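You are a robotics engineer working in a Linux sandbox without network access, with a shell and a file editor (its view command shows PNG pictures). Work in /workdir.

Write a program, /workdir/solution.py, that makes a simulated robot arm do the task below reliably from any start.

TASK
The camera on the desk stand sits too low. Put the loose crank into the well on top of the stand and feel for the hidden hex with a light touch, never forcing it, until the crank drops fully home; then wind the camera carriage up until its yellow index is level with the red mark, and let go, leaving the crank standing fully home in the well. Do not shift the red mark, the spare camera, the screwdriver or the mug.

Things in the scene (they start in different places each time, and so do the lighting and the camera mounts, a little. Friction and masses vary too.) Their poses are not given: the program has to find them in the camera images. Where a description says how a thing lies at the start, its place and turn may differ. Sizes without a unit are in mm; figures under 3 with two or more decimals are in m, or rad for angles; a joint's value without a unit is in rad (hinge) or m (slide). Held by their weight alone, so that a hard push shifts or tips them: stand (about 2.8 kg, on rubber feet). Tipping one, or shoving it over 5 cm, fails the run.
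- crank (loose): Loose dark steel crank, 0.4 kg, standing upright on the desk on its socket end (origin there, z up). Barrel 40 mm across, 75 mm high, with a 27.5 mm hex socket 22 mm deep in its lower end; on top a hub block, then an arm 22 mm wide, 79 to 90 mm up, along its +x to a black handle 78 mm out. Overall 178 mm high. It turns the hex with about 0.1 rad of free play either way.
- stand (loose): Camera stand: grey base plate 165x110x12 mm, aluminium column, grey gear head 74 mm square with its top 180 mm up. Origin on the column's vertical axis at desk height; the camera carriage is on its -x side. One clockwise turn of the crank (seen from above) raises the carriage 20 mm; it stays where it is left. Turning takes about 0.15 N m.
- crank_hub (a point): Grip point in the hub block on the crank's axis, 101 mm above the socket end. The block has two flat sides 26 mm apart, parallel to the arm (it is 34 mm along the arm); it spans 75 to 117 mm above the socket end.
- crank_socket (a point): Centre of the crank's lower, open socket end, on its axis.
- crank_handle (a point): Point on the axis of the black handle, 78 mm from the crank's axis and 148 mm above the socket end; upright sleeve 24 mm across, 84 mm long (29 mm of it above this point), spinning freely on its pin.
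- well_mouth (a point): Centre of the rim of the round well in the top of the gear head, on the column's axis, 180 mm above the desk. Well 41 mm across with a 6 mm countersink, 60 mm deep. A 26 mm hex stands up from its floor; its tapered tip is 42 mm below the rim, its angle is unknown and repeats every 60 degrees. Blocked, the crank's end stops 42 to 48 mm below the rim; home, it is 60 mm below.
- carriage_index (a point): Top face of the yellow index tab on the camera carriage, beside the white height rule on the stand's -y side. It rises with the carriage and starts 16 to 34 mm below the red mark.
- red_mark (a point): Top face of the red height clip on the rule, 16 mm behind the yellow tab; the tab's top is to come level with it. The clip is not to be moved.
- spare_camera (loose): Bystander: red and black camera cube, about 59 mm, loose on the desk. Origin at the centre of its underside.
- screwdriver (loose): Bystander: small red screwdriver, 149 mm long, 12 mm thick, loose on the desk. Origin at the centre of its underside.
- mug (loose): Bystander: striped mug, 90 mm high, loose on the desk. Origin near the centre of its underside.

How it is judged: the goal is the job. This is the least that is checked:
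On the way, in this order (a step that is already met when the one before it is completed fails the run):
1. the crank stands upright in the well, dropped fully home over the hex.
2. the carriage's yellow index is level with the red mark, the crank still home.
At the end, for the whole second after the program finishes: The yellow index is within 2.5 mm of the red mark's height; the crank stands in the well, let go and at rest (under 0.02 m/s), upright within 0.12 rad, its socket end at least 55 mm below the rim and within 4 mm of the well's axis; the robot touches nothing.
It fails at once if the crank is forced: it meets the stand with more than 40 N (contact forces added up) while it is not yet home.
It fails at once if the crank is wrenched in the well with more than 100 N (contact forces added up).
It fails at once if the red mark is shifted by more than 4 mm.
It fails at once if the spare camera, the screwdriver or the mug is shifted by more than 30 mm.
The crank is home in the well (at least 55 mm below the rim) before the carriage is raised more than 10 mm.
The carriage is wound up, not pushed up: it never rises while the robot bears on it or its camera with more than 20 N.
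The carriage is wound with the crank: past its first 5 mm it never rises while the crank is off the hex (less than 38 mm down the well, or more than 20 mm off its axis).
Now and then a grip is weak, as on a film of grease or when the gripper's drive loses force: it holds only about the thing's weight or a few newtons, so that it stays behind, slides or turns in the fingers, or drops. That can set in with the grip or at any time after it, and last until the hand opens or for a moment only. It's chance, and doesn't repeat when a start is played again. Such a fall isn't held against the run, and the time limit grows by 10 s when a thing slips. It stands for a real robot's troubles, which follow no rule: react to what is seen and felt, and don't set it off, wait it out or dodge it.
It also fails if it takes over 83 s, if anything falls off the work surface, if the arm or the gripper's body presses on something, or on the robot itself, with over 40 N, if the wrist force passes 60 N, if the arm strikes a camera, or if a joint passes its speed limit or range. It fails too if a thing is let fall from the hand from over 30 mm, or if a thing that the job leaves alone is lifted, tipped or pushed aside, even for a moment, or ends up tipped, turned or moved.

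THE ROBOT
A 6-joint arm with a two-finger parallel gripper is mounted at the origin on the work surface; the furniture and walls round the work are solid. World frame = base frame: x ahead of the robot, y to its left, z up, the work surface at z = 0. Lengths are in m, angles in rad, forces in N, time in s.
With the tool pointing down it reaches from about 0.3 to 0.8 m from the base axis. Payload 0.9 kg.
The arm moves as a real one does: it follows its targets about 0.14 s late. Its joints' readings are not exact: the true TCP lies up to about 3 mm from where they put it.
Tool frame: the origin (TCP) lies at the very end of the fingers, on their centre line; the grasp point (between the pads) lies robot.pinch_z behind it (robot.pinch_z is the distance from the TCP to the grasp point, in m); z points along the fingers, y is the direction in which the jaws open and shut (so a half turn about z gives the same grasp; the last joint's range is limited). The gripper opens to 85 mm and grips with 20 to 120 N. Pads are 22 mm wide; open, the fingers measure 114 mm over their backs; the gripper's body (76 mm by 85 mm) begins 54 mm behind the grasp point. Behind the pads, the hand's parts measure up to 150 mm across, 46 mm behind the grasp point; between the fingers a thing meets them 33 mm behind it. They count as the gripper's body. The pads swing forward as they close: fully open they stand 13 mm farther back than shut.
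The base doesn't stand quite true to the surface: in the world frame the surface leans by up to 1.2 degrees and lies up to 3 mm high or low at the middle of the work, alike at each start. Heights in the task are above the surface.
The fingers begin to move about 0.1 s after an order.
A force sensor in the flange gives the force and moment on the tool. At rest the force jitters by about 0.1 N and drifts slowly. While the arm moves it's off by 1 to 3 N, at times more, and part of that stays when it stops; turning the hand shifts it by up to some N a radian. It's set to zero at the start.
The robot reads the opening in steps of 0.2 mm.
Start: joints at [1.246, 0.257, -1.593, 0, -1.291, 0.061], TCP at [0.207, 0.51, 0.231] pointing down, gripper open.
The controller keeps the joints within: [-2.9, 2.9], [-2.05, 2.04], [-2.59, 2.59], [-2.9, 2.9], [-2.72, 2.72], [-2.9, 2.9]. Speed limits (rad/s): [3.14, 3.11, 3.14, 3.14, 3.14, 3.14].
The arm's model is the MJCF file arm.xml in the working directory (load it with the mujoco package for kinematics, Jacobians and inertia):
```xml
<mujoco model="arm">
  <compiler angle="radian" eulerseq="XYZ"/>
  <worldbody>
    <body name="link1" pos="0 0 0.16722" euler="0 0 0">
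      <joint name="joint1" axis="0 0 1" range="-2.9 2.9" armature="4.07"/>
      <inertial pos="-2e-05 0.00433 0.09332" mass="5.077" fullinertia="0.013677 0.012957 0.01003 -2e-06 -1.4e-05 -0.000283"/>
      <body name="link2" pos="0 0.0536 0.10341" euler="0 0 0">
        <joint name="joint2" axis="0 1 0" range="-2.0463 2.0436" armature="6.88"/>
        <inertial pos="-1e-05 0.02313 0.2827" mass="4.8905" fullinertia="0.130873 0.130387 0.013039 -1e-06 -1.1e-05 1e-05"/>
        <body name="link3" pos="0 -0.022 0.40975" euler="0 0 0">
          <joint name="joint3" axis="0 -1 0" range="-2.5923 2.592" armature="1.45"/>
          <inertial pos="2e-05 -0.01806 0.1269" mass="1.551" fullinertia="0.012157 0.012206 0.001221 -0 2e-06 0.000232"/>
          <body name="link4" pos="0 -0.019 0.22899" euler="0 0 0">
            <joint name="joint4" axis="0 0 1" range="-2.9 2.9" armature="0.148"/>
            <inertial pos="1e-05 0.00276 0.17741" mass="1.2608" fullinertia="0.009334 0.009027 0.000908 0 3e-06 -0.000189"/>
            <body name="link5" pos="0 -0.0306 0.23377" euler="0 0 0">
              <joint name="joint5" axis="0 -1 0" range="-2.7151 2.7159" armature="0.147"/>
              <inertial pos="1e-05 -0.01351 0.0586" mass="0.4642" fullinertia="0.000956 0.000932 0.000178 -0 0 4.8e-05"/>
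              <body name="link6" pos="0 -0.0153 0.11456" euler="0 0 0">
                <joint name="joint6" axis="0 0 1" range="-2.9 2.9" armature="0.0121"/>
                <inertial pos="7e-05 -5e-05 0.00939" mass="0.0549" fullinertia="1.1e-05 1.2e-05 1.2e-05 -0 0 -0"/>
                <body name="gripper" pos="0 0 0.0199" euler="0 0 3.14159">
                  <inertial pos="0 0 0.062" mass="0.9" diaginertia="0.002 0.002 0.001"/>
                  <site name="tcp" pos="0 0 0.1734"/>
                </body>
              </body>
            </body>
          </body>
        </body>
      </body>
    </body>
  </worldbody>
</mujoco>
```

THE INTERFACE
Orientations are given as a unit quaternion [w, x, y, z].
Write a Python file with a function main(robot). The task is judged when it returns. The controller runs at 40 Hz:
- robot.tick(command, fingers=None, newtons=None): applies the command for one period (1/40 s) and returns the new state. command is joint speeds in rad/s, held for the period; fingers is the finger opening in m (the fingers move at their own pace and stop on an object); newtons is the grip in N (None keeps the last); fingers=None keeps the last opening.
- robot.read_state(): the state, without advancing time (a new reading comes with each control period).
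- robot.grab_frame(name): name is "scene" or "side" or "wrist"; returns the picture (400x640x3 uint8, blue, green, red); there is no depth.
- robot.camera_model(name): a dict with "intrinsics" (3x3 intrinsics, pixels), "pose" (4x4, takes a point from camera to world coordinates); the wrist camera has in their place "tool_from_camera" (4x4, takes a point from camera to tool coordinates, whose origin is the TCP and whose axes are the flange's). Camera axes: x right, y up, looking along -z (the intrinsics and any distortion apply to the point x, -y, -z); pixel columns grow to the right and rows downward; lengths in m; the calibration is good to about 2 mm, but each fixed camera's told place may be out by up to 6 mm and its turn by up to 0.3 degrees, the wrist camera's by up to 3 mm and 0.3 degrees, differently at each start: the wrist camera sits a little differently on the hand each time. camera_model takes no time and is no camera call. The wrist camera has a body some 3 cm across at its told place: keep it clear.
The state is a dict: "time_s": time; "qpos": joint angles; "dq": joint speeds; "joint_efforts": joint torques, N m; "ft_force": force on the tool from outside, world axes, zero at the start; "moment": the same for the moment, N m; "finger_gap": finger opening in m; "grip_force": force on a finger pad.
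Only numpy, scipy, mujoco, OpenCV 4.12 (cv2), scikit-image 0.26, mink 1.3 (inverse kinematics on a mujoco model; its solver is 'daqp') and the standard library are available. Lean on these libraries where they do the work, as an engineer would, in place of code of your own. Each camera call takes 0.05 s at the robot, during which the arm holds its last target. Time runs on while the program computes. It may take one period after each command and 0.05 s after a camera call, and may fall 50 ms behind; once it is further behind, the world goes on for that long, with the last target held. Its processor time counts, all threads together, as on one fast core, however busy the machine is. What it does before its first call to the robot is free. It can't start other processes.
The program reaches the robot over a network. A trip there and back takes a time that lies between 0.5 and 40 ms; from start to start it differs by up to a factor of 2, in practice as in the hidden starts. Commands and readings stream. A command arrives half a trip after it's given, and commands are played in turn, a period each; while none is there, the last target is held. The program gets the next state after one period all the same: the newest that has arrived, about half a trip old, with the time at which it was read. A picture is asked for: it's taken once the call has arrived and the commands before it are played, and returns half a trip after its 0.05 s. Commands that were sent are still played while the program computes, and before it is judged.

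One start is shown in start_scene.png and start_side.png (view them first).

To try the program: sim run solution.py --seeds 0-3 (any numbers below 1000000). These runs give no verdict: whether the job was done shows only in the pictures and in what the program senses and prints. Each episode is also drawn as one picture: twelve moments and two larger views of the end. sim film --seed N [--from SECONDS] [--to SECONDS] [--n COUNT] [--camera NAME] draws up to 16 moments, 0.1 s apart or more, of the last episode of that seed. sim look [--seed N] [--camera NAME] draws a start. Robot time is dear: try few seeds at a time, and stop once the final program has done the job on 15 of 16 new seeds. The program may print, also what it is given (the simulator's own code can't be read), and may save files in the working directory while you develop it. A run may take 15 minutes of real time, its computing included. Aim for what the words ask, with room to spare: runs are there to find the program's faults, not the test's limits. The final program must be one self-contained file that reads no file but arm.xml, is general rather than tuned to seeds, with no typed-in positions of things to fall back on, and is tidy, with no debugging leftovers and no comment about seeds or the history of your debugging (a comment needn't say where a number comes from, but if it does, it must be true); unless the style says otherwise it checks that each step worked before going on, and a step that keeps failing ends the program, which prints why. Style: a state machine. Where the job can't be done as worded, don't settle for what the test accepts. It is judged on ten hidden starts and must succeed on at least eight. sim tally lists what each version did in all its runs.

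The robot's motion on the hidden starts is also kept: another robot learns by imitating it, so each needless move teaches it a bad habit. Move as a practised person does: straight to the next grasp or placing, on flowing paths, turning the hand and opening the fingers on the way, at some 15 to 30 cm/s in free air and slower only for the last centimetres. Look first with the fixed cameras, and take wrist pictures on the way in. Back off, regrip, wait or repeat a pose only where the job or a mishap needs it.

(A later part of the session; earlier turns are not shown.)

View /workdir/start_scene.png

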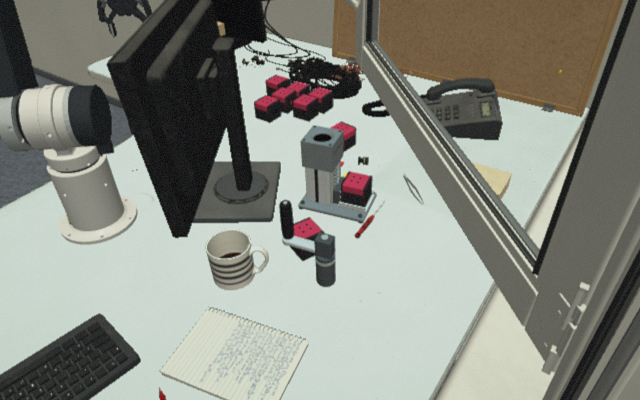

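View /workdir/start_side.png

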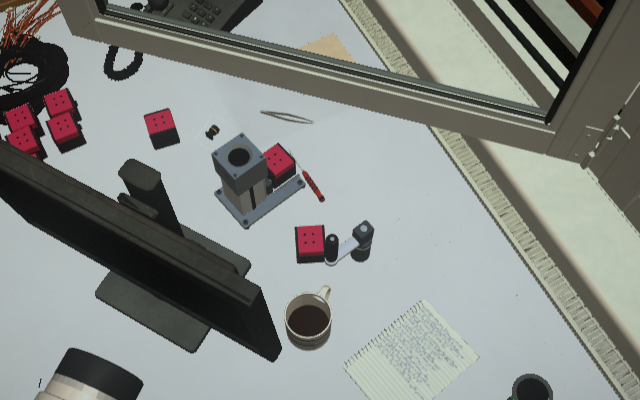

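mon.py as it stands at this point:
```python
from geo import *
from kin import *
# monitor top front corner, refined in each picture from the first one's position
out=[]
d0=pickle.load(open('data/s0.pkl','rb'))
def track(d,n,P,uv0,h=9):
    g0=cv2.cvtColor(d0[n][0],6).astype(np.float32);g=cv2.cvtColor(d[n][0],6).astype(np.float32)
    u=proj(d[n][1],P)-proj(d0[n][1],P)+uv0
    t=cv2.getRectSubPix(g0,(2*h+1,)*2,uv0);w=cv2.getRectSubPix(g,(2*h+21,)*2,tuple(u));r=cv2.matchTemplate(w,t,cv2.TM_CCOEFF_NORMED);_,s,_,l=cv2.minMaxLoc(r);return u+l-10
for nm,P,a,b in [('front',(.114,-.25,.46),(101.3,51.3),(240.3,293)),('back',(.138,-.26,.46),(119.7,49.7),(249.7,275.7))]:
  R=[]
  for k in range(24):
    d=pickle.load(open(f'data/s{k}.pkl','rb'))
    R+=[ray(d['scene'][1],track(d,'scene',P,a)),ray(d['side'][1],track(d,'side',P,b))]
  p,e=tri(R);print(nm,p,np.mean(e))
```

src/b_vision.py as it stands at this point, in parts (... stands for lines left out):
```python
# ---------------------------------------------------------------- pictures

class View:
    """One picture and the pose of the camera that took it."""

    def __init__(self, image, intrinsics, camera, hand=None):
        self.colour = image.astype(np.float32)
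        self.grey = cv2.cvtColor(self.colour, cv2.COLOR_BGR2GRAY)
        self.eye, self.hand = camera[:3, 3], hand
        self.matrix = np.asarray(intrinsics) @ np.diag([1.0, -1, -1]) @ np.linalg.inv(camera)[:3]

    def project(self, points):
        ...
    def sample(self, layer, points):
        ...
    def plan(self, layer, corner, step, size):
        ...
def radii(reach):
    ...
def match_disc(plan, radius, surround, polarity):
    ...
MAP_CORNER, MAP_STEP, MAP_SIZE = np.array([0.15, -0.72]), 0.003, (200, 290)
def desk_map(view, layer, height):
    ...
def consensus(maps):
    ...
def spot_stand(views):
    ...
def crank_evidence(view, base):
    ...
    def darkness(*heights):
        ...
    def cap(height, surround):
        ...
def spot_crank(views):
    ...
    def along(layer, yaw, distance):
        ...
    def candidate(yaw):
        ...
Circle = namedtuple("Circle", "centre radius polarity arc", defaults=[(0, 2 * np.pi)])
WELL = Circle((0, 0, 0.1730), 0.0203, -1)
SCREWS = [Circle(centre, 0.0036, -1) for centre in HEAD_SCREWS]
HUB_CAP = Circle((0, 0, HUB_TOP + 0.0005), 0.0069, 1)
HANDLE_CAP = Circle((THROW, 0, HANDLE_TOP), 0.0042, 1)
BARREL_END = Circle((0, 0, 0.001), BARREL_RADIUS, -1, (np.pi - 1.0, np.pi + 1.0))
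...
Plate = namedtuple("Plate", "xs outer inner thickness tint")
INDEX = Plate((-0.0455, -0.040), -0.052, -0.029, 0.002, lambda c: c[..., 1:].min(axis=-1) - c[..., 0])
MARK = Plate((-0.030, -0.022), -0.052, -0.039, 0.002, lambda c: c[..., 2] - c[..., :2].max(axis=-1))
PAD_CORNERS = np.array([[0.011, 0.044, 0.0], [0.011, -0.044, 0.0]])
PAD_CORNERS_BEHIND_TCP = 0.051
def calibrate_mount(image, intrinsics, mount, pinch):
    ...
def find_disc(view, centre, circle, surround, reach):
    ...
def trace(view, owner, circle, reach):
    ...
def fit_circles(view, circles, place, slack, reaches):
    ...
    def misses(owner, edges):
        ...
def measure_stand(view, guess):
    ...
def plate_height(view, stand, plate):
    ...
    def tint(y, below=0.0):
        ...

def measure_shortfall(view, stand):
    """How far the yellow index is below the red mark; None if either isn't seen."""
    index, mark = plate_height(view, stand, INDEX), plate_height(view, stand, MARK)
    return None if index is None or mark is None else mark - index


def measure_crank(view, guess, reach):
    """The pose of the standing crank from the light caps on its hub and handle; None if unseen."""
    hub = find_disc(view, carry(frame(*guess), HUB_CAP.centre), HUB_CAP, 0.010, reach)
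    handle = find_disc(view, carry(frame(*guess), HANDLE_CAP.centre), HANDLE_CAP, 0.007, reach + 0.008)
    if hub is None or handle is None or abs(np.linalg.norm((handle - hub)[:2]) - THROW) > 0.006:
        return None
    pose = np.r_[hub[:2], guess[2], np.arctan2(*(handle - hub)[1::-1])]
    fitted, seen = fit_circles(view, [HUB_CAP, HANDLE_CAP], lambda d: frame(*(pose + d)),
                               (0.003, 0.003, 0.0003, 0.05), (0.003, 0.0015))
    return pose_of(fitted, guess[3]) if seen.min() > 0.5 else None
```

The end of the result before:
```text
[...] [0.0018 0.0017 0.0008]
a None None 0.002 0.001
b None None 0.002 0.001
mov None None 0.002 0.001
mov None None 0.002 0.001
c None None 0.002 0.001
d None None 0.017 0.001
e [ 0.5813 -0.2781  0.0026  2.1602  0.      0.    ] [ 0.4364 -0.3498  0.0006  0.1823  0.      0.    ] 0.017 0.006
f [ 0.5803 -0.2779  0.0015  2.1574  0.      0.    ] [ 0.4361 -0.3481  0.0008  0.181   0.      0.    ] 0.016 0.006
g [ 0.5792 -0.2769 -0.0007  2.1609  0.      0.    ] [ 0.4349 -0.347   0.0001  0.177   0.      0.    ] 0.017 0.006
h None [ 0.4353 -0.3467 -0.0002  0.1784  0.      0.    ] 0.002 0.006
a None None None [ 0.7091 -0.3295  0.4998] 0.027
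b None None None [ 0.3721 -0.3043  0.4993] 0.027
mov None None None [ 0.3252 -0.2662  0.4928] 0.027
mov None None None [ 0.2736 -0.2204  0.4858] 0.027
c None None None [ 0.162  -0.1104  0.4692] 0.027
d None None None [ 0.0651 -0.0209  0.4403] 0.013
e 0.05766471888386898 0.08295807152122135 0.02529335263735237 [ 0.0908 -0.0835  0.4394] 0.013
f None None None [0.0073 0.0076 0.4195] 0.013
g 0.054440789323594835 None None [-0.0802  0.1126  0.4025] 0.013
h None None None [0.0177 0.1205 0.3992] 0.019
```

```bash
cd /workdir; cat > src/c_arm.py <<'E'
# ---------------------------------------------------------------- the arm

class Arm:
    """Steers a frame that is fixed to the hand, and reads the arm's senses in the desk frame."""

    def __init__(self, robot, model):
        self.robot, self.model, self.data = robot, model, mujoco.MjData(model)
        self.from_base = np.linalg.inv(frame(*DESK_IN_BASE))
        self.tool_from_hand = frame(z=-robot.pinch_z) @ np.diag([1.0, -1, -1, 1])
        self.states = deque([robot.read_state()], maxlen=8)
        self.target = np.array(self.state["qpos"], float)
        self.opening, self.squeeze = None, None
        self.steered = np.eye(4)
        self.pose = pose_of(self.hand(self.target))
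        wrist = robot.camera_model("wrist")
        self.intrinsics = wrist["intrinsics"]
        self.mount = np.linalg.inv(self.tool_from_hand) @ wrist["tool_from_camera"]
        self.wrenches = []
        self.turning_offset, self.zero = np.zeros((3, 2)), np.zeros((3, 2))

    @property
    def state(self):
        return self.states[-1]

    @property
    def gap(self):
        return self.state["finger_gap"]

    def hand(self, joints):
        self.data.qpos[:] = joints
        mujoco.mj_kinematics(self.model, self.data)
        tool = np.eye(4)
        tool[:3, :3], tool[:3, 3] = self.data.site_xmat[0].reshape(3, 3), self.data.site_xpos[0]
        return self.from_base @ tool @ self.tool_from_hand

    def actual(self):
        """The steered frame's pose by the joint readings."""
        return pose_of(self.hand(self.state["qpos"]) @ self.steered, self.pose[3])

    def solve(self, hand, joints, rounds=2):
        """Joint angles near `joints` that put the hand at a frame (Newton steps)."""
        joints, jacobian = np.array(joints), np.zeros((6, 6))
        to_base = self.from_base[:3, :3].T
        for _ in range(rounds):
            now = self.hand(joints)
            mujoco.mj_comPos(self.model, self.data)
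            mujoco.mj_jac(self.model, self.data, jacobian[:3], jacobian[3:],
                          to_base @ (now[:3, 3] - self.from_base[:3, 3]), self.model.site_bodyid[0])
            turn = cv2.Rodrigues(hand[:3, :3] @ now[:3, :3].T)[0].ravel()
            step = np.linalg.solve(jacobian, np.r_[to_base @ (hand[:3, 3] - now[:3, 3]), to_base @ turn])
            joints += step / max(1, np.abs(step).max() / 0.5)
        return joints

    def joints_for(self, pose):
        """Joint angles for a far-off pose of the hand, elbow up."""
        bearing = np.arctan2(pose[1], pose[0])
        return self.solve(frame(*pose), [bearing, 0.4, -1.5, 0, -1.2, bearing - pose[3]], 5)

    def steer(self, held=None):
        """From now on, poses are those of the frame `held` in the hand, or of the hand itself."""
        hand = frame(*self.pose) @ np.linalg.inv(self.steered)
        self.steered = np.eye(4) if held is None else held
        self.pose = pose_of(hand @ self.steered, self.pose[3])

    def step(self, pose):
        """Aim at a pose for one control period."""
        self.pose = np.array(pose, float)
        wanted = self.solve(frame(*pose) @ np.linalg.inv(self.steered), self.target)
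        speeds = (np.clip(wanted, *(0.99 * self.model.jnt_range.T)) - self.target) / DT
        speeds /= max(1, np.abs(speeds).max() / 2.5)
        self.target = self.target + speeds * DT
        self.states.append(self.robot.tick(speeds, self.opening, self.squeeze))
        raw = self.from_base[:3, :3] @ np.c_[self.state["ft_force"], self.state["moment"]]
        self.wrenches.append((self.hand(self.state["qpos"])[:3, :3], raw))

    def dwell(self, seconds):
        for _ in range(round(seconds / DT)):
            self.step(self.pose)

    def glide(self, points, speed=0.28, enter=0.0, leave=0.0, gentle=0.0):
        """Flow along the spline with these control poses; yields the path length still to go.

        The last `gentle` metres are slower. `points` may be corrected on the way.
        """
        basis, remaining = schedule(points, speed, enter, leave, gentle)
        eased = np.array([points, points])
        tick = 0
        while tick < len(basis) or np.abs(eased[1, -1] - points[-1]).max() > 3e-4:
            eased += 0.3 * (np.array([points, eased[0]]) - eased)
            index = min(tick, len(basis) - 1)
            self.step(basis[index] @ eased[1])
            yield remaining[index]
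            tick += 1

    def move(self, *poses, **pace):
        for _ in self.glide(np.array([self.pose, *poses]), **pace):
            pass

    def grip(self, width, newtons, speed=0.08):
        """Close on a thing about `width` wide; tells whether the fingers stopped on it."""
        self.squeeze = newtons
        for opening in np.arange(self.gap, width - 0.002, -speed * DT):
            self.opening = opening
            self.step(self.pose)
        self.opening = 0.0
        for _ in range(30):
            self.step(self.pose)
            if np.ptp([s["finger_gap"] for s in self.states][-4:]) < 3e-4 and self.gap < width + 0.004:
                break
        return abs(self.gap - width) < 0.004

    def release(self, opening):
        """Open the fingers and wait until they are off the thing."""
        clear, self.opening = self.gap + 0.006, opening
        for _ in range(30):
            self.step(self.pose)
            if self.gap > min(clear, opening - 0.002):
                break

    def learn_offset(self):
        """Fit the part of the force sensor's offset that turns with the hand, from free motion."""
        turns, raws = map(np.array, zip(*self.wrenches))
        turns, raws = (turns - turns.mean(axis=0)).reshape(-1, 3), (raws - raws.mean(axis=0)).reshape(-1, 2)
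        self.turning_offset = np.linalg.solve(turns.T @ turns + np.eye(3), turns.T @ raws)

    def tare(self, ticks=6):
        self.zero = np.mean([raw - turn @ self.turning_offset for turn, raw in self.wrenches[-ticks:]], axis=0)

    def wrench(self, ticks=2):
        """Force and moment (about the flange) on the hand since the last tare."""
        recent = [raw - turn @ self.turning_offset for turn, raw in self.wrenches[-ticks:]]
        return (np.mean(recent, axis=0) - self.zero).T

    def look(self, name="wrist"):
        image = self.robot.grab_frame(name)
        state = self.robot.read_state()
        if state["time_s"] > self.state["time_s"]:
            self.states.append(state)
        if name != "wrist":
            camera = self.robot.camera_model(name)
            return View(image, camera["intrinsics"], self.from_base @ camera["pose"])
        known = {s["time_s"]: s for s in self.states}
        joints = CubicHermiteSpline(list(known), *zip(*[(s["qpos"], s["dq"]) for s in known.values()]))
        hand = self.hand(joints(max(state["time_s"] - EXPOSURE_LAG, min(known))))
        return View(image, self.intrinsics, hand @ self.mount, hand)


def schedule(points, speed, enter, leave, gentle, accel=0.7):
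    """For each control period of a move: the weights of its control poses, and the length to go."""
    degree = min(3, len(points) - 1)
    knots = np.r_[[0] * degree, np.linspace(0, 1, len(points) - degree + 1), [1] * degree]
    spline = BSpline(knots, np.eye(len(points)), degree)
    u = np.linspace(0, 1, 300)
    chords = np.diff(spline(u) @ points * [1, 1, 1, 0.14, 0.3, 0.3], axis=0)
    lengths = np.linalg.norm(chords, axis=1) + 1e-9
    s = np.r_[0, np.cumsum(lengths)]
    bend = np.linalg.norm(np.diff(chords / lengths[:, None], axis=0), axis=1) / lengths[1:]
    limit = np.r_[enter, np.minimum(speed, np.sqrt(accel / (bend + 1e-9))), leave]
    if gentle:
        limit = np.minimum(limit, max(leave, 0.04) + 0.08 * (s[-1] - s) / gentle)
    v = np.sqrt(np.min(limit ** 2 + 2 * accel * np.abs(s[:, None] - s), axis=1))
    t = np.r_[0, np.cumsum(2 * lengths / (v[1:] + v[:-1]))]
    times = np.arange(0 if enter else -0.1, t[-1] + (0 if leave else 0.1), DT) + DT
    travelled = np.interp(times, t, s)
    padded = np.pad(np.r_[0, travelled], 8, "reflect", reflect_type="odd")
    travelled = gaussian_filter1d(padded, 2)[9:-8].clip(0, s[-1])
    return spline(np.interp(travelled, s, u)), s[-1] - travelled


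# ---------------------------------------------------------------- clearances

def distance_to_boxes(points, owner, boxes):
    """Signed distance from each point to the nearest of the (low, high) boxes in a frame."""
    local, (low, high) = carry(np.linalg.inv(frame(*owner)), points)[:, None], np.swapaxes(boxes, 0, 1)
    outside = np.maximum(low - local, local - high)
    return (np.linalg.norm(outside.clip(0), axis=2) + outside.max(axis=2).clip(None, 0)).min(axis=1)


MONITOR = [((0, 0, 0), (0.028, MONITOR_WIDTH, 0.457)),            # screen
           ((0, 0.03, 0), (0.070, MONITOR_WIDTH - 0.03, 0.42)),   # its back
           ((0.088, 0.24, 0), (0.130, 0.315, 0.388))]             # post
RAIL = [((0, -0.6, 0.16), (0.08, 0.5, 0.25))]
STAND = [((-0.037, -0.037, 0), (0.037, 0.037, RIM)), ((-0.11, -0.053, 0), (0, 0.035, 0.10))]
UPPER_ARM_EDGES = [(0.046, y, z) for y in (-0.01, 0.05) for z in np.arange(0.18, 0.38, 0.004)]
FOREARM_AXIS = [(0, -0.019, z) for z in np.arange(0.06, 0.47, 0.01)]


def clearance(arm, pose, opening, stand):
    """The least room between the robot, its hand at `pose`, and the furniture and the stand."""
    arm.hand(arm.joints_for(pose))

    def on_link(name, points):
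        link = arm.data.body(name)
        return carry(arm.from_base, np.asarray(points) @ link.xmat.reshape(3, 3).T + link.xpos)

    finger = [(0.008, opening / 2 + 0.005, -0.010, 0.008), (0.008, opening / 2 + 0.022, 0.030, 0.011),
              (0.008, 0.058, 0.076, 0.011)]
    balls = np.array([(0, 0, 0.097, 0.043), (0, 0, 0.16, 0.04), (0, 0, 0.29, 0.06), (*arm.mount[:3, 3], 0.018)]
                     + [(i * x, j * y, z, r) for x, y, z, r in finger for i in (-1, 1) for j in (-1, 1)])
    points = np.r_[carry(frame(*pose), balls[:, :3]), on_link("link2", UPPER_ARM_EDGES),
                   on_link("link3", FOREARM_AXIS)]
    sizes = np.r_[balls[:, 3], np.zeros(len(UPPER_ARM_EDGES)), np.full(len(FOREARM_AXIS), 0.045)]
    return min((distance_to_boxes(points, owner, boxes) - sizes).min()
               for owner, boxes in ((MONITOR_CORNER, MONITOR), (SASH_RAIL, RAIL), (stand, STAND)))


def room_to_sash(point):
    return -carry(np.linalg.inv(frame(*SASH_RAIL)), point[:3])[0]


# hand: pose of the hand; held: the crank's frame in the hand once gripped; opening: fingers on the way in
Grasp = namedtuple("Grasp", "hand held opening")


def hub_grasp(crank, yaw, lean):
    """The grip on the hub's flats with the hand turned to `yaw` and leaning by `lean`.

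    Lean along the crank's arm stays in the grip. Lean across it rocks the crank onto the edge of
    its socket as the jaws close.
    """
    pitch, roll = carry(frame(yaw=-crank[3]), [*lean, 0])[:2]
    edge = np.sign(roll) * BARREL_RADIUS
    rocked = frame(*crank) @ frame(y=edge, lean_y=roll) @ frame(y=-edge)
    hand = rocked @ frame(0, 0, HUB_GRIP, yaw - crank[3], pitch)
    return Grasp(pose_of(hand, yaw), np.linalg.inv(hand) @ rocked, HUB_WIDTH + 0.024 + 2 * HUB_TOP * abs(roll))


def plan_grasp(arm, crank, yaws, stand):
    """The most upright grip on the hub, at the first of `yaws` that will do, with room to spare."""
    best = (-np.inf, None)
    for tilt in np.arange(0, 0.23, 0.02):
        for yaw in yaws:
            for way in np.arange(0, 2 * np.pi, np.pi / 4) if tilt else [0]:
                grasp = hub_grasp(crank, yaw, tilt * heading(way + np.arctan2(crank[1], crank[0])))
                room = clearance(arm, grasp.hand, grasp.opening, stand)
                best = max(best, (room, grasp), key=lambda option: option[0])
            if best[0] > 0.008:
                return best[1]
    if best[0] < 0.002:
        raise Abort("the crank stands where the hand has no room to grip it")
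    return best[1]


E
cat > src/d_job.py <<'E'
# ---------------------------------------------------------------- the job

class State(Enum):
    SURVEY = auto()
    APPROACH = auto()
    GRASP = auto()
    CARRY = auto()
    INSERT = auto()
    SEAT = auto()
    TAKE_HANDLE = auto()
    WIND = auto()
    LET_GO = auto()
    DONE = auto()


WORK_YAW = SASH_RAIL[3]


class Job:
    def __init__(self, arm):
        self.arm = arm
        self.setbacks = Counter()

    def run(self):
        state = State.SURVEY
        while state is not State.DONE:
            print(f"{self.arm.state['time_s']:6.2f} s  {state.name}")
            state = getattr(self, state.name.lower())()

    def survey(self):
        arm = self.arm
        views = [arm.look("scene"), arm.look("side")]
        arm.mount = calibrate_mount(arm.robot.grab_frame("wrist"), arm.intrinsics, arm.mount, arm.robot.pinch_z)
        self.stand, self.crank = spot_stand(views), spot_crank(views)
        if self.stand is None or self.crank is None:
            raise Abort("unseen")
        yaws = [WORK_YAW + wrap(self.crank[3] + turn - WORK_YAW) for turn in (0, np.pi)]
        yaws = sorted((y for y in yaws if abs(y - WORK_YAW) < 2.0), key=lambda y: abs(y - WORK_YAW))
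        self.plan = plan_grasp(arm, self.crank, yaws, self.stand)
        print(self.stand, self.crank, self.plan.hand)
        return State.APPROACH

    def viewpoint(self, x, y, z):
        pose = np.r_[carry(frame(*self.stand), (x, y, z)), wrap(self.stand[3] - np.pi + 0.3), 0, 0]
        pose[:2] -= heading(SASH_RAIL[3]) * max(0, 0.075 - room_to_sash(pose))
        return pose

    def way_down(self):
        hand = self.plan.hand
        axis = np.r_[frame(*hand)[:3, 2], 0, 0, 0]
        return [hand + 0.165 * axis, hand + 0.135 * axis, hand + 0.06 * axis, hand]

    def approach(self):
        arm = self.arm
        corner = np.r_[carry(frame(*MONITOR_CORNER), (0.04, MONITOR_WIDTH + 0.17, 0.25)), 0.4, 0, 0]
        rule = [self.viewpoint(0.085, -0.21, 0.245), self.viewpoint(0.075, -0.12, 0.245),
                self.viewpoint(0.04, -0.01, 0.26)]
        points = np.array([arm.pose, corner, *rule, *self.way_down()])
        marks, stands, gaps, cranks, last = [-0.165, -0.125, -0.04], [], [], [], 1e9
        for remaining in arm.glide(points, gentle=0.03):
            hand = arm.hand(arm.state["qpos"])
            eye = carry(np.linalg.inv(frame(*self.stand)) @ hand, arm.mount[:3, 3])
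            if marks and eye[1] > marks[0] and eye[0] < 0.15:
                marks.pop(0)
                view = arm.look()
                stand = measure_stand(view, self.stand)
                if stand is not None:
                    self.stand = stand
                    stands.append(stand)
                    if marks:
                        gaps.append(measure_shortfall(view, stand))
                print('stand', stand, eye, gaps)
            elif not marks and len(cranks) < 2 and remaining < last - 0.04:
                pix = View.project(type('V', (), dict(matrix=np.asarray(arm.intrinsics) @ np.diag([1.0, -1, -1]) @ np.linalg.inv(hand @ arm.mount)[:3])), carry(frame(*self.crank), [HUB_CAP.centre, HANDLE_CAP.centre]))
                if remaining < 0.26 and all(60 < u < 580 and 30 < v < (315 if 300 < u < 410 else 225) for u, v in pix):
                    last = remaining
                    crank = measure_crank(arm.look(), self.crank, 0.02)
                    print('crank', crank, remaining, pix.ravel())
                    if crank is not None:
                        cranks.append(crank)
                        self.crank = crank
                        yaw = self.plan.hand[3] + wrap(2 * (crank[3] - self.plan.hand[3])) / 2
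                        self.plan = plan_grasp(arm, crank, [yaw], self.stand)
                        points[-4:] = self.way_down()
            if remaining < 0.12:
                arm.opening = self.plan.opening
            if remaining < 0.05 and not cranks:
                raise Abort("crank unseen")
        self.shortfall = np.mean([g for g in gaps if g is not None])
        arm.learn_offset()
        return State.GRASP

    def grasp(self):
        arm = self.arm
        if not arm.grip(HUB_WIDTH, 60):
            raise Abort("no grip")
        arm.tare(4)
        print('gap', arm.gap, arm.actual() - arm.pose)
        arm.steer(self.plan.held)
        return State.CARRY

    def carry(self):
        arm = self.arm
        turned = self.plan.hand[3] - arm.pose[3]
        mouth = np.r_[self.stand[:2], self.stand[2] + RIM + 0.006, WORK_YAW + 0.55 - turned, 0, 0]
        top = RIM + 0.045
        points = np.array([arm.pose, raised(arm.pose, 0.07), raised(arm.pose, top) * [1, 1, 1, 1, .5, .5],
                           raised(mouth, 0.045), raised(mouth, 0.025), mouth])
        shots = [0.025, 0.19]
        for remaining in arm.glide(points, leave=0.025, gentle=0.025):
            if shots and arm.actual()[2] > shots[0] and (len(shots) == 2 or remaining < 0.035):
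                shots.pop(0)
                arm.look()
                print('weight', arm.wrench(4).ravel())
        arm.tare()
        return State.INSERT

    def depth(self):
        return self.stand[2] + RIM - self.arm.actual()[2]

    def feel(self, down, turn=0.0, touch=6.0):
        arm = self.arm
        force, moment = arm.wrench()
        side = np.array([-moment[1], moment[0]]) / 0.26
        size = np.linalg.norm(side) + 1e-9
        drift = side / size * min(0.0012 * max(size - 0.5, 0), 0.01)
        rise = np.clip(0.001 * (force[2] - touch), None, 0.02)
        if force[2] < touch / 2:
            rise = -down
        arm.step(arm.pose + DT * np.r_[drift, rise, turn, 0, 0])
        if np.linalg.norm(force) > 30:
            raise Abort("force")
        return force, moment

    def insert(self):
        for _ in range(240):
            depth = self.depth()
            force, _ = self.feel(np.interp(depth, [0.007, 0.012, 0.028, 0.037], [0.025, 0.05, 0.05, 0.01]))
            if depth > 0.052 or (force[2] > 4 and depth > 0.038):
                print('depth', depth, self.arm.pose[:2] - self.stand[:2])
                return State.SEAT
        raise Abort("stuck")

    def seat(self):
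        arm = self.arm
        start = arm.pose[3]
        for tick in range(240):
            depth = self.depth()
            force, _ = self.feel(0.012, -0.5 if depth < 0.051 and start - arm.pose[3] < 1.3 else 0.0, 5.0)
            if depth > 0.056 and force[2] > 4:
                print('home', depth, start - arm.pose[3], arm.pose[:2] - self.stand[:2])
                arm.look()
                return State.TAKE_HANDLE
        raise Abort("no hex")

    def take_handle(self):
        arm = self.arm
        self.home = arm.actual()
        arm.release(0.05)
        yaw = self.home[3] + self.plan.hand[3] - self.crank[3]
        arm.steer()
        handle = np.r_[carry(frame(*self.home), (THROW, 0, HANDLE_GRIP)), arm.pose[3], 0, 0]
        above = np.r_[arm.pose[:2], handle[2] + 0.012, handle[3:]]
        arm.move(above, raised(handle, 0.012), handle, speed=0.2)
        arm.look()
        if not arm.grip(HANDLE_WIDTH, 20):
            raise Abort("no handle")
        print('gap', arm.gap)
        return State.WIND

    def wind(self):
        arm = self.arm
        total = self.shortfall / RISE_PER_RAD + HEX_PLAY
        start = arm.pose.copy()
        line = np.array([np.zeros(6), [total * THROW, 0, 0, 0, 0, 0]])
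        _, remaining = schedule(line, 0.16, 0, 0, 0, accel=0.4)
        give = np.zeros(2)
        shot = []
        for left in remaining:
            angle = self.home[3] - total + left / THROW
            force, _ = arm.wrench()
            load = np.array([force[:2] @ heading(angle), force[2] - 2])
            give = np.clip(give + DT * 0.0008 * (load - load.clip(-2.5, 2.5)), -0.003, 0.003)
            arm.step(np.r_[self.home[:2] + (THROW + give[0]) * heading(angle), start[2] + give[1], start[3:]])
            if abs(wrap(angle - self.stand[3] + 1.45)) < 0.1 and not any(abs(angle - a) < 1 for a in shot):
                shot.append(angle)
                print('mid', measure_shortfall(arm.look(), self.stand), left / THROW * RISE_PER_RAD)
            if np.linalg.norm(force) > 30:
                raise Abort("force")
        arm.dwell(0.15)
        return State.LET_GO

    def let_go(self):
        arm = self.arm
        arm.release(0.05)
        arm.move(raised(arm.pose, 0.06), speed=0.2)
        return State.DONE


def main(robot):
    model = mujoco.MjModel.from_xml_path("arm.xml")
    try:
        Job(Arm(robot, model)).run()
    except Abort as reason:
        print(f"Stopped: {reason}")
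E
cat > src/z_dev.py <<'E'


import pickle as _pk, time as _time
class _Rec:
    def __init__(s, r): s.r=r; s.pinch_z=r.pinch_z; s.log=[]; s.pics=[]; s.job=None; s.t=_time.process_time(); s.tag=''
    def read_state(s): return s.r.read_state()
    def camera_model(s,n): return s.r.camera_model(n)
    def grab_frame(s,n):
        im=s.r.grab_frame(n); s.t=_time.process_time(); s.pics.append(dict(tag=s.tag,name=n,im=im,s=s.r.read_state())); return im
    def tick(s,c,f=None,n=None):
        cpu=_time.process_time()-s.t; st=s.r.tick(c,f,n); a=s.job.arm
        s.log.append(dict(tag=s.tag,s=st,pose=a.pose.copy(),steered=a.steered,zero=a.zero,off=a.turning_offset,cpu=cpu,f=f,c=c)); s.t=_time.process_time(); return st
def main(robot):
    np.set_printoptions(precision=4,suppress=True,linewidth=200)
    r=_Rec(robot); job=Job(Arm(r,mujoco.MjModel.from_xml_path("arm.xml"))); r.job=job; arm=job.arm
    for st in State:
        if hasattr(job,st.name.lower()):
            def w(f=getattr(job,st.name.lower()),n=st.name): r.tag=n; return f()
            setattr(job,st.name.lower(),w)
    look=arm.look
    def look2(name='wrist'):
        v=look(name); r.pics[-1].update(hand=v.hand,steered=arm.steered); return v
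    arm.look=look2
    key=int(abs(robot.camera_model('scene')['pose'][0][3])*1e6); print('KEY',key)
    try:
        job.run(); print('DONE',arm.state['time_s'])
        if AUDIT:
            r.tag='AUDIT'; arm.look('scene'); arm.look('side'); arm.look()
            arm.steer(); v=job.viewpoint(0.075,-0.135,0.245); far=job.viewpoint(0.09,-0.16,0.35); v2=job.viewpoint(0.075,-0.15,0.16)
            arm.move(np.r_[arm.pose[:2],.36,arm.pose[3:]],far,job.viewpoint(.085,-.17,.27),job.viewpoint(.085,-.155,.24)); arm.dwell(.2)
            w=arm.look(); s=measure_stand(w,job.stand); print('AUDIT',s,job.stand,measure_shortfall(w,job.stand if s is None else s))
    except Abort as e: print('Stopped:',e); arm.look(); arm.look('scene'); arm.look('side')
    finally:
        _pk.dump(dict(log=r.log,pics=r.pics,mount=arm.mount,cm={n:robot.camera_model(n) for n in ('scene','side','wrist')},job={k:v for k,v in vars(job).items() if isinstance(v,(np.ndarray,float))},desk=DESK_IN_BASE),open('data/r_%d.pkl'%key,'wb'))
E
cat > go.sh <<'E'
#!/bin/bash
cd /workdir; cat src/[a-d]_*.py > solution.py; (cat solution.py; echo "AUDIT=${AUDIT:-1}"; cat src/z_dev.py; cat ${EXTRA:-/dev/null}) > dev.py
[ -z "$1" ] && exit
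sim run dev.py --seeds $1 > o.txt; cat o.txt >> all.txt; cat o.txt
python - <<'P'
import re,os
for b in re.split(r'^seed ',open('o.txt').read(),flags=re.M):
    m=re.match(r'(\d+):.*?KEY (\d+)',b,re.S)
    if m and os.path.exists(f'data/r_{m[2]}.pkl'): os.rename(f'data/r_{m[2]}.pkl',f'data/r{m[1]}.pkl')
P
E
chmod +x go.sh; ./go.sh; cat > tp.py <<'E'
from solution import *
import pickle,time,sys
np.set_printoptions(precision=3,suppress=True,linewidth=160)
for k in range(24):
    d=pickle.load(open(f'data/s{k}.pkl','rb'))
    class R:
        pinch_z=.0187
        def read_state(s):return d['s']
        def camera_model(s,n):return d[n][1]
        def grab_frame(s,n):return d[n][0]
    a=Arm(R(),mujoco.MjModel.from_xml_path('arm.xml'));j=Job(a);t=time.process_time();print(k,end=' ');j.survey();print('     ',round(time.process_time()-t,2),round(clearance(a,j.plan.hand,j.plan.opening,j.stand),4),round(j.plan.opening,3))
E
python tp.py
```

```text
0 [ 0.553 -0.135  0.     2.113  0.     0.   ] [ 0.52  -0.424  0.    -2.88   0.     0.   ] [ 0.52  -0.421  0.106  0.262 -0.031  0.025]
      0.09 0.0083 0.058
1 [ 0.505 -0.24   0.     2.538  0.     0.   ] [ 0.443 -0.499  0.     0.873  0.     0.   ] [ 0.438 -0.495  0.106  0.872 -0.04   0.045]
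      0.09 0.0088 0.064
2 [ 0.585 -0.267  0.     2.046  0.     0.   ] [ 0.44  -0.337  0.     0.175  0.     0.   ] [ 0.44  -0.337  0.105  0.175  0.     0.   ]
      0.07 0.0556 0.05
3 [ 0.55  -0.13   0.     2.297  0.     0.   ] [ 0.341 -0.387  0.     1.833  0.     0.   ] [ 0.341 -0.387  0.105 -1.309  0.     0.   ]
      0.07 0.0488 0.05
4 [ 0.48  -0.203  0.     2.548  0.     0.   ] [ 0.474 -0.387  0.     2.007  0.     0.   ] [ 0.474 -0.387  0.105 -1.134  0.     0.   ]
      0.07 0.0346 0.05
5 [ 0.529 -0.139  0.     2.157  0.     0.   ] [ 0.507 -0.303  0.    -0.262  0.     0.   ] [ 0.507 -0.303  0.105 -0.262  0.     0.   ]
      0.08 0.0375 0.05
6 [ 0.513 -0.142  0.     2.493  0.     0.   ] [ 0.462 -0.325  0.    -0.262  0.     0.   ] [ 0.462 -0.325  0.105 -0.262  0.     0.   ]
      0.11 0.0659 0.05
7 [ 0.523 -0.133  0.     2.11   0.     0.   ] [ 0.458 -0.265  0.    -1.833  0.     0.   ] [ 0.458 -0.265  0.105  1.309  0.     0.   ]
      0.1 0.0508 0.05
8 [ 0.495 -0.132  0.     2.458  0.     0.   ] [ 0.494 -0.424  0.    -2.618  0.     0.   ] [ 0.494 -0.424  0.105  0.524  0.     0.   ]
      0.11 0.0104 0.05
9 [ 0.507 -0.09   0.     2.316  0.     0.   ] [ 0.526 -0.391  0.     1.658  0.     0.   ] [ 0.526 -0.391  0.105 -1.484  0.     0.   ]
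      0.09 0.0116 0.05
10 [ 0.505 -0.109  0.     2.332  0.     0.   ] [ 0.361 -0.31   0.    -0.349  0.     0.   ] [ 0.361 -0.31   0.105 -0.349  0.     0.   ]
      0.07 0.0374 0.05
11 [ 0.488 -0.253  0.     2.043  0.     0.   ] [ 0.372 -0.273  0.    -1.222  0.     0.   ] [ 0.37  -0.274  0.105 -1.222 -0.02  -0.003]
      0.13 0.0088 0.055
12 [ 0.523 -0.154  0.     2.149  0.     0.   ] [ 0.532 -0.462  0.     0.96   0.     0.   ] [ 0.52  -0.454  0.107  0.959 -0.106  0.092]
      0.15 0.0104 0.083
13 [ 0.483 -0.249  0.     2.125  0.     0.   ] [ 0.312 -0.319  0.    -0.96   0.     0.   ] [ 0.312 -0.319  0.105 -0.96   0.     0.   ]
      0.11 0.0204 0.05
14 [ 0.513 -0.229  0.     2.253  0.     0.   ] [ 0.48  -0.421  0.    -2.356  0.     0.   ] [ 0.48  -0.421  0.105  0.785  0.     0.   ]
      0.11 0.017 0.05
15 [ 0.55  -0.18   0.     2.019  0.     0.   ] [ 0.429 -0.441  0.     1.396  0.     0.   ] [ 0.429 -0.441  0.105 -1.745  0.     0.   ]
      0.11 0.0264 0.05
16 [ 0.531 -0.084  0.     2.202  0.     0.   ] [ 0.517 -0.411  0.     1.484  0.     0.   ] [ 0.516 -0.411  0.105 -1.658 -0.016  0.012]
      0.11 0.011 0.054
17 [ 0.546 -0.141  0.     2.091  0.     0.   ] [ 0.492 -0.336  0.     2.88   0.     0.   ] [ 0.492 -0.336  0.105 -0.262  0.     0.   ]
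      0.1 0.05 0.05
18 [ 0.5   -0.225  0.     2.327  0.     0.   ] [ 0.415 -0.378  0.     2.618  0.     0.   ] [ 0.415 -0.378  0.105 -0.524  0.     0.   ]
      0.1 0.0585 0.05
19 [ 0.543 -0.121  0.     2.009  0.     0.   ] [ 0.47  -0.312  0.     2.443  0.     0.   ] [ 0.47  -0.312  0.105 -0.698  0.     0.   ]
      0.1 0.0664 0.05
20 [ 0.534 -0.121  0.     2.245  0.     0.   ] [ 0.406 -0.384  0.     1.222  0.     0.   ] [ 0.406 -0.384  0.105  1.222  0.     0.   ]
      0.1 0.0586 0.05
21 [ 0.526 -0.139  0.     2.033  0.     0.   ] [ 0.479 -0.408  0.     0.785  0.     0.   ] [ 0.479 -0.408  0.105  0.785  0.     0.   ]
      0.1 0.0236 0.05
22 [ 0.501 -0.188  0.     2.374  0.     0.   ] [ 0.468 -0.294  0.    -2.531  0.     0.   ] [ 0.468 -0.294  0.105  0.611  0.     0.   ]
      0.1 0.0246 0.05
23 [ 0.523 -0.078  0.     2.061  0.     0.   ] [ 0.505 -0.282  0.    -0.524  0.     0.   ] [ 0.505 -0.282  0.105 -0.524  0.     0.   ]
      0.1 0.0508 0.05
```

```bash
cd /workdir; cat > fake.py <<'E'
import solution as S, numpy as np, pickle, mujoco, io, contextlib, sys
from solution import *
np.set_printoptions(precision=3,suppress=True,linewidth=200)
M=mujoco.MjModel.from_xml_path('arm.xml')
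def run(k,stand=None,crank=None,verbose=False):
    d=pickle.load(open(f'data/s{k}.pkl','rb'))
    class R:
        pinch_z=.0187
        def __init__(s): s.q=d['s']['qpos'].copy();s.c=s.q.copy();s.t=0;s.g=.085;s.log=[];s.F=np.zeros(3);s.dq=np.zeros(6);s.tag=''
        def read_state(s):return dict(time_s=s.t,qpos=s.q.copy(),dq=s.dq,ft_force=s.F,moment=np.zeros(3),finger_gap=s.g,grip_force=20.)
        def camera_model(s,n):return d[n][1]
        def grab_frame(s,n):s.t+=.05;return d[n][0]
        def tick(s,c,f=None,n=None):
            s.c=s.c+c*DT;s.dq=(s.c-s.q)*.25/DT;s.q=s.q+s.dq*DT;s.t+=DT
            if f is not None:s.g=max(.025,s.g+np.clip(f-s.g,-.003,.003))
            z=(a.hand(s.c)@a.steered)[2,3];s.F=np.array([0,0,max(0,.12-z)*8000 if s.tag in('SEAT','INSERT') else 0.])
            s.log.append((s.tag,s.q.copy(),s.g,c,a.steered));return s.read_state()
    r=R();a=Arm(r,M);j=Job(a)
    sv=(S.spot_stand,S.spot_crank)
    if stand is not None: S.spot_stand=lambda *v:stand.copy();S.spot_crank=lambda *v:crank.copy()
    S.measure_stand=lambda v,g:g;S.measure_shortfall=lambda v,g:.03
    def mc(v,g,*x):
        p=v.project(carry(frame(*g),[HUB_CAP.centre,HANDLE_CAP.centre]));seen.append(p.ravel().round());return g
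    seen=[];S.measure_crank=mc
    if hasattr(S,'measure_held'): S.measure_held=lambda v,h,*x:h
    for st in State:
        if hasattr(j,st.name.lower()):
            def w(f=getattr(j,st.name.lower()),n=st.name): r.tag=n; return f()
            setattr(j,st.name.lower(),w)
    err=''
    with contextlib.redirect_stdout(sys.stdout if verbose else io.StringIO()):
        try:j.run()
        except Abort as e:err=str(e)
    S.spot_stand,S.spot_crank=sv
    out={};cr=9
    for tag,q,g,c,st in r.log[::2]:
        H=a.hand(q);a.joints_for=lambda p:q
        out[tag]=min(out.get(tag,9),clearance(a,pose_of(H),g,j.stand))
        if tag=='CARRY':
            P=carry(H@st,[(.02*np.cos(t),.02*np.sin(t),z) for t in range(7) for z in (0,.04,.07)]+[(x,y,z) for x in (.03,.06,.09) for y in (-.011,.011) for z in (.079,.13,.178)])
            ex=[(j.stand,STAND)] if np.linalg.norm((H@st)[:2,3]-j.stand[:2])>.004 else []
            cr=min(cr,*[distance_to_boxes(P,o,b).min() for o,b in [(MONITOR_CORNER,MONITOR),(SASH_RAIL,RAIL)]+ex])
    Q=np.array([l[1] for l in r.log]);C=np.array([l[3] for l in r.log])
    print(k,err,'t=%.1f'%r.t,{t[:5]:int(v*1e3) for t,v in out.items()},'crank',int(cr*1e3),'q6',Q[:,5].min().round(2),Q[:,5].max().round(2),'v',np.abs(C).max().round(2),*seen)
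    return r,a,j
if __name__=='__main__':
    for k in range(24): run(k)
E
python fake.py
```

```text
0  t=20.8 {'APPRO': 8, 'GRASP': 8, 'CARRY': 8, 'INSER': 34, 'SEAT': 26, 'TAKE_': 26, 'WIND': 47, 'LET_G': 47} crank 28 q6 -0.89 0.79 v 1.18 [381. 202. 405. 314.]
1  t=20.8 {'APPRO': 9, 'GRASP': 8, 'CARRY': 8, 'INSER': 34, 'SEAT': 27, 'TAKE_': 26, 'WIND': 67, 'LET_G': 81} crank 27 q6 -1.67 0.32 v 1.35 [406. 242. 404. 182.] [369. 225. 373. 152.]
2  t=20.2 {'APPRO': 36, 'GRASP': 55, 'CARRY': 55, 'INSER': 34, 'SEAT': 26, 'TAKE_': 7, 'WIND': 7, 'LET_G': 82} crank 18 q6 -0.8 0.66 v 1.56 [406. 241. 389. 185.] [372. 230. 361. 162.]
3  t=21.1 {'APPRO': 49, 'GRASP': 48, 'CARRY': 48, 'INSER': 34, 'SEAT': 26, 'TAKE_': 26, 'WIND': 51, 'LET_G': 51} crank 27 q6 -0.61 0.64 v 0.73 [411. 146. 409. 255.] [368. 169. 368. 281.]
4  t=20.2 {'APPRO': 34, 'GRASP': 34, 'CARRY': 34, 'INSER': 34, 'SEAT': 26, 'TAKE_': 26, 'WIND': 36, 'LET_G': 81} crank 30 q6 -0.79 0.5 v 1.16 [434.  98. 409. 193.] [392. 119. 373. 221.]
5  t=20.0 {'APPRO': 38, 'GRASP': 37, 'CARRY': 43, 'INSER': 34, 'SEAT': 26, 'TAKE_': 26, 'WIND': 52, 'LET_G': 68} crank 30 q6 -0.64 0.74 v 1.01 [438. 147. 462.  35.] [397. 168. 414.  67.]
6  t=19.8 {'APPRO': 53, 'GRASP': 65, 'CARRY': 65, 'INSER': 34, 'SEAT': 27, 'TAKE_': 26, 'WIND': 38, 'LET_G': 54} crank 28 q6 -0.66 0.48 v 0.64 [481. 166. 543.  60.] [435. 175. 477.  75.]
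7 crank unseen t=5.5 {'APPRO': 53} crank 9000 q6 -1.77 0.79 v 1.98
8 crank unseen t=5.3 {'APPRO': 26} crank 9000 q6 -1.18 0.52 v 1.13
9  t=20.8 {'APPRO': 11, 'GRASP': 11, 'CARRY': 11, 'INSER': 34, 'SEAT': 26, 'TAKE_': 26, 'WIND': 18, 'LET_G': 80} crank 26 q6 -0.56 0.89 v 0.94 [388.  52. 362. 148.] [360.  95. 341. 199.]
10  t=20.1 {'APPRO': 37, 'GRASP': 37, 'CARRY': 37, 'INSER': 34, 'SEAT': 26, 'TAKE_': 26, 'WIND': 20, 'LET_G': 33} crank 30 q6 -0.6 0.66 v 0.77 [468. 201. 517. 115.] [424. 201. 459. 115.]
11  t=20.3 {'APPRO': 8, 'GRASP': 8, 'CARRY': 8, 'INSER': 34, 'SEAT': 27, 'TAKE_': 26, 'WIND': 71, 'LET_G': 82} crank 34 q6 -0.86 0.65 v 1.59 [453. 210. 542. 132.] [412. 198. 475. 114.]
12  t=21.4 {'APPRO': 10, 'GRASP': 10, 'CARRY': 10, 'INSER': 34, 'SEAT': 26, 'TAKE_': 26, 'WIND': 53, 'LET_G': 69} crank 27 q6 -1.62 0.73 v 1.49 [452. 222. 450. 162.] [414. 224. 418. 156.]
13  t=20.4 {'APPRO': 20, 'GRASP': 20, 'CARRY': 20, 'INSER': 34, 'SEAT': 26, 'TAKE_': 26, 'WIND': 64, 'LET_G': 81} crank 31 q6 -0.86 0.59 v 1.07 [471. 213. 548. 132.] [429. 203. 484. 117.]
14 crank unseen t=5.5 {'APPRO': 33} crank 9000 q6 -1.45 0.52 v 1.59
15  t=21.3 {'APPRO': 26, 'GRASP': 26, 'CARRY': 26, 'INSER': 34, 'SEAT': 26, 'TAKE_': 26, 'WIND': 39, 'LET_G': 40} crank 30 q6 -0.7 1.0 v 1.07 [409.  69. 388. 167.] [373. 105. 358. 210.]
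16  t=21.2 {'APPRO': 11, 'GRASP': 11, 'CARRY': 11, 'INSER': 34, 'SEAT': 27, 'TAKE_': 26, 'WIND': 41, 'LET_G': 81} crank 27 q6 -0.54 1.04 v 0.94 [373.  52. 345. 147.] [348.  98. 328. 201.]
17  t=20.2 {'APPRO': 50, 'GRASP': 49, 'CARRY': 49, 'INSER': 34, 'SEAT': 26, 'TAKE_': 26, 'WIND': 52, 'LET_G': 53} crank 30 q6 -0.63 0.8 v 1.0 [383. 183. 403. 295.]
18  t=20.1 {'APPRO': 52, 'GRASP': 58, 'CARRY': 58, 'INSER': 34, 'SEAT': 26, 'TAKE_': 26, 'WIND': 64, 'LET_G': 77} crank 31 q6 -0.81 0.47 v 0.68 [393. 184. 405. 296.] [344. 196. 348. 315.]
19  t=20.3 {'APPRO': 53, 'GRASP': 66, 'CARRY': 68, 'INSER': 34, 'SEAT': 26, 'TAKE_': 26, 'WIND': 59, 'LET_G': 60} crank 31 q6 -0.6 0.89 v 0.71 [392. 165. 408. 276.] [345. 190. 350. 306.]
20  t=20.9 {'APPRO': 53, 'GRASP': 58, 'CARRY': 58, 'INSER': 34, 'SEAT': 27, 'TAKE_': 26, 'WIND': 50, 'LET_G': 63} crank 29 q6 -1.92 0.7 v 1.65 [391. 276. 357. 240.] [362. 257. 335. 205.]
21  t=20.9 {'APPRO': 23, 'GRASP': 23, 'CARRY': 23, 'INSER': 34, 'SEAT': 26, 'TAKE_': 26, 'WIND': 49, 'LET_G': 65} crank 26 q6 -1.44 0.85 v 1.53 [408. 230. 396. 167.] [374. 222. 367. 149.]
22  t=19.7 {'APPRO': 24, 'GRASP': 24, 'CARRY': 24, 'INSER': 34, 'SEAT': 26, 'TAKE_': 26, 'WIND': 48, 'LET_G': 80} crank 27 q6 -1.11 0.5 v 1.77 [345. 201. 359. 315.]
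23  t=20.1 {'APPRO': 51, 'GRASP': 51, 'CARRY': 61, 'INSER': 34, 'SEAT': 26, 'TAKE_': 26, 'WIND': 35, 'LET_G': 36} crank 30 q6 -0.53 0.92 v 0.79 [405. 151. 431.  37.] [361. 180. 374.  80.]
```

```bash
cd /workdir; python - <<'E'
import re
p='src/b_vision.py';s=open(p).read()
a=s.index("def measure_crank")
s=s[:a]+'''def measure_crank(view, guess, reach):
    """The pose of the standing crank from the light cap on its hub, and on its handle if that shows."""
    hub = find_disc(view, carry(frame(*guess), HUB_CAP.centre), HUB_CAP, 0.010, reach)
    if hub is None:
        return None
    pose, circles = np.r_[hub[:2], guess[2:4]], [HUB_CAP]
    handle = find_disc(view, carry(frame(*pose), HANDLE_CAP.centre), HANDLE_CAP, 0.007, 0.015)
    if handle is not None and abs(np.linalg.norm((handle - hub)[:2]) - THROW) < 0.005:
        pose[3], circles = np.arctan2(*(handle - hub)[1::-1]), [HUB_CAP, HANDLE_CAP]
    fitted, seen = fit_circles(view, circles, lambda d: frame(*(pose + d)),
                               (0.003, 0.003, 0.0003, 0.05), (0.003, 0.0015))
    return pose_of(fitted, guess[3]) if seen[0] > 0.5 else None


'''
s=s.replace('''        self.matrix = np.asarray(intrinsics) @ np.diag([1.0, -1, -1]) @ np.linalg.inv(camera)[:3]
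''','''        self.matrix = projection(intrinsics, camera)
''').replace('''class View:''','''def projection(intrinsics, camera):
    return np.asarray(intrinsics) @ np.diag([1.0, -1, -1]) @ np.linalg.inv(camera)[:3]


class View:''')
open(p,'w').write(s)
p='src/c_arm.py';s=open(p).read()
s=s.replace('''    def look(self, name="wrist"):''','''    def in_sight(self, point):
        """Whether the wrist camera would now show a point, ahead of the open fingers or between them."""
        u, v, w = carry(projection(self.intrinsics, self.hand(self.state["qpos"]) @ self.mount), point)
        return 60 < u / w < 580 and 40 < v / w < (300 if 310 < u / w < 400 else 220)

    def look(self, name="wrist"):''')
open(p,'w').write(s)
p='src/d_job.py';s=open(p).read()
s=re.sub(r"                pix = View.*\n.*\n","                if remaining < (0.12 if cranks else 0.21) and arm.in_sight(carry(frame(*self.crank), HUB_CAP.centre)):\n",s).replace(", pix.ravel())",")")
open(p,'w').write(s)
E
./go.sh; python fake.py | cut -c1-20,140-; ./go.sh 3
```

```text
0  t=20.9 {'APPRO':  [419. 200. 460. 309.] [344. 202. 352. 329.]
1  t=20.8 {'APPRO':  [394. 238. 394. 175.] [343. 203. 359. 103.]
2  t=20.2 {'APPRO':  [382. 235. 369. 171.] [337. 204. 344. 103.]
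3  t=21.1 {'APPRO': .73 [411. 146. 409. 255.] [338. 200. 341. 330.]
4  t=20.2 {'APPRO': 16 [380. 128. 363. 232.] [337. 196. 339. 321.]
5  t=20.0 {'APPRO': .01 [417. 158. 438.  52.] [339. 197. 348.  94.]
6  t=19.8 {'APPRO': .64 [419. 178. 457.  79.] [340. 200. 349.  97.]
7  t=20.5 {'APPRO': .98 [354. 233. 407. 336.] [335. 202. 339. 330.]
8  t=20.5 {'APPRO': .13 [412. 212. 447. 322.] [337. 203. 340. 333.]
9  t=20.8 {'APPRO': .94 [356. 103. 339. 207.] [338. 198. 340. 327.]
10  t=20.1 {'APPRO':.77 [417. 200. 449. 115.] [336. 203. 344. 101.]
11  t=20.3 {'APPRO':9 [406. 197. 464. 111.] [336. 202. 342. 101.]
12  t=21.4 {'APPRO':1.49 [397. 221. 405. 148.] [356. 200. 386. 101.]
13  t=20.4 {'APPRO':1.07 [422. 201. 473. 115.] [340. 201. 350.  98.]
14  t=20.5 {'APPRO':1.59 [391. 223. 436. 330.] [338. 203. 343. 331.]
15  t=21.3 {'APPRO':07 [369. 112. 354. 217.] [334. 199. 336. 329.]
16  t=21.2 {'APPRO':0.94 [345. 105. 326. 210.] [333. 201. 334. 331.]
17  t=20.3 {'APPRO':.0 [417. 171. 449. 282.] [338. 199. 341. 329.]
18  t=20.1 {'APPRO':0.68 [422. 178. 439. 290.] [339. 202. 342. 331.]
19  t=20.3 {'APPRO':.71 [413. 155. 433. 264.] [336. 201. 340. 330.]
20  t=20.9 {'APPRO':.65 [358. 253. 332. 198.] [336. 203. 343. 100.]
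21  t=20.9 {'APPRO':1.53 [396. 229. 386. 162.] [337. 201. 345.  99.]
22  t=19.8 {'APPRO':.77 [389. 209. 439. 314.] [337. 202. 342. 330.]
23  t=20.1 {'APPRO':0.79 [411. 146. 440.  30.] [338. 201. 347.  97.]
seed 3: ran (32.39 s, 0.11 s of it while the program computed)
  peaks (forces smoothed over 0.04 s; joint_speed as a share of its limit): {'wrist_N': 10.46, 'joint_speed': 0.54}
  printed:
    KEY 113389
      0.00 s  SURVEY
    [ 0.5505 -0.1305  0.      2.297   0.      0.    ] [ 0.3405 -0.387   0.      1.8326  0.      0.    ] [ 0.3405 -0.387   0.105  -1.309   0.      0.    ]
      0.10 s  APPROACH
    stand [ 0.5523 -0.1324  0.0023  2.4529  0.      0.    ] [ 0.0124 -0.1591  0.3703] [np.float64(0.03309700251345615)]
    stand [ 0.5519 -0.1324  0.002   2.4534  0.      0.    ] [-0.0138 -0.1203  0.373 ] [np.float64(0.03309700251345615), np.float64(0.03333963356017506)]
    stand [ 0.551  -0.1323  0.0012  2.456   0.      0.    ] [-0.0244 -0.0391  0.3787] [np.float64(0.03309700251345615), np.float64(0.03333963356017506)]
    crank [ 0.3405 -0.3886  0.0004  1.8466  0.      0.    ] 0.2065196095232673
    crank [ 0.3397 -0.3881 -0.0014  1.8498  0.      0.    ] 0.11518025219158878
      6.41 s  GRASP
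    gap 0.025092 [ 0.0005 -0.0005  0.0008  0.0001 -0.0013  0.0013]
      6.93 s  CARRY
    weight [  1.0074   0.0015 -15.8092  -0.0936  -0.3412   0.0003]
    weight [  1.3833  -0.2114 -13.8665  -0.0196  -0.3951  -0.0053]
      9.73 s  INSERT
    depth 0.044447725711510566 [-0. -0.]
     11.76 s  SEAT
    home 0.05603172573178669 0.70000000000001 [ 0.0001 -0.0005]
     17.73 s  TAKE_HANDLE
    gap 0.023452
     19.58 s  WIND
    mid 0.029020739447129462 0.02831366208508082
    mid 0.009744856980337516 0.008235653879641565
     25.58 s  LET_GO
    DONE 26.5583
    AUDIT None [ 0.551  -0.1323  0.0012  2.456   0.      0.    ] -8.933529381373317e-05
seed 3 drawn, picture: /workdir/pics/film_29_3.png
1 run
```

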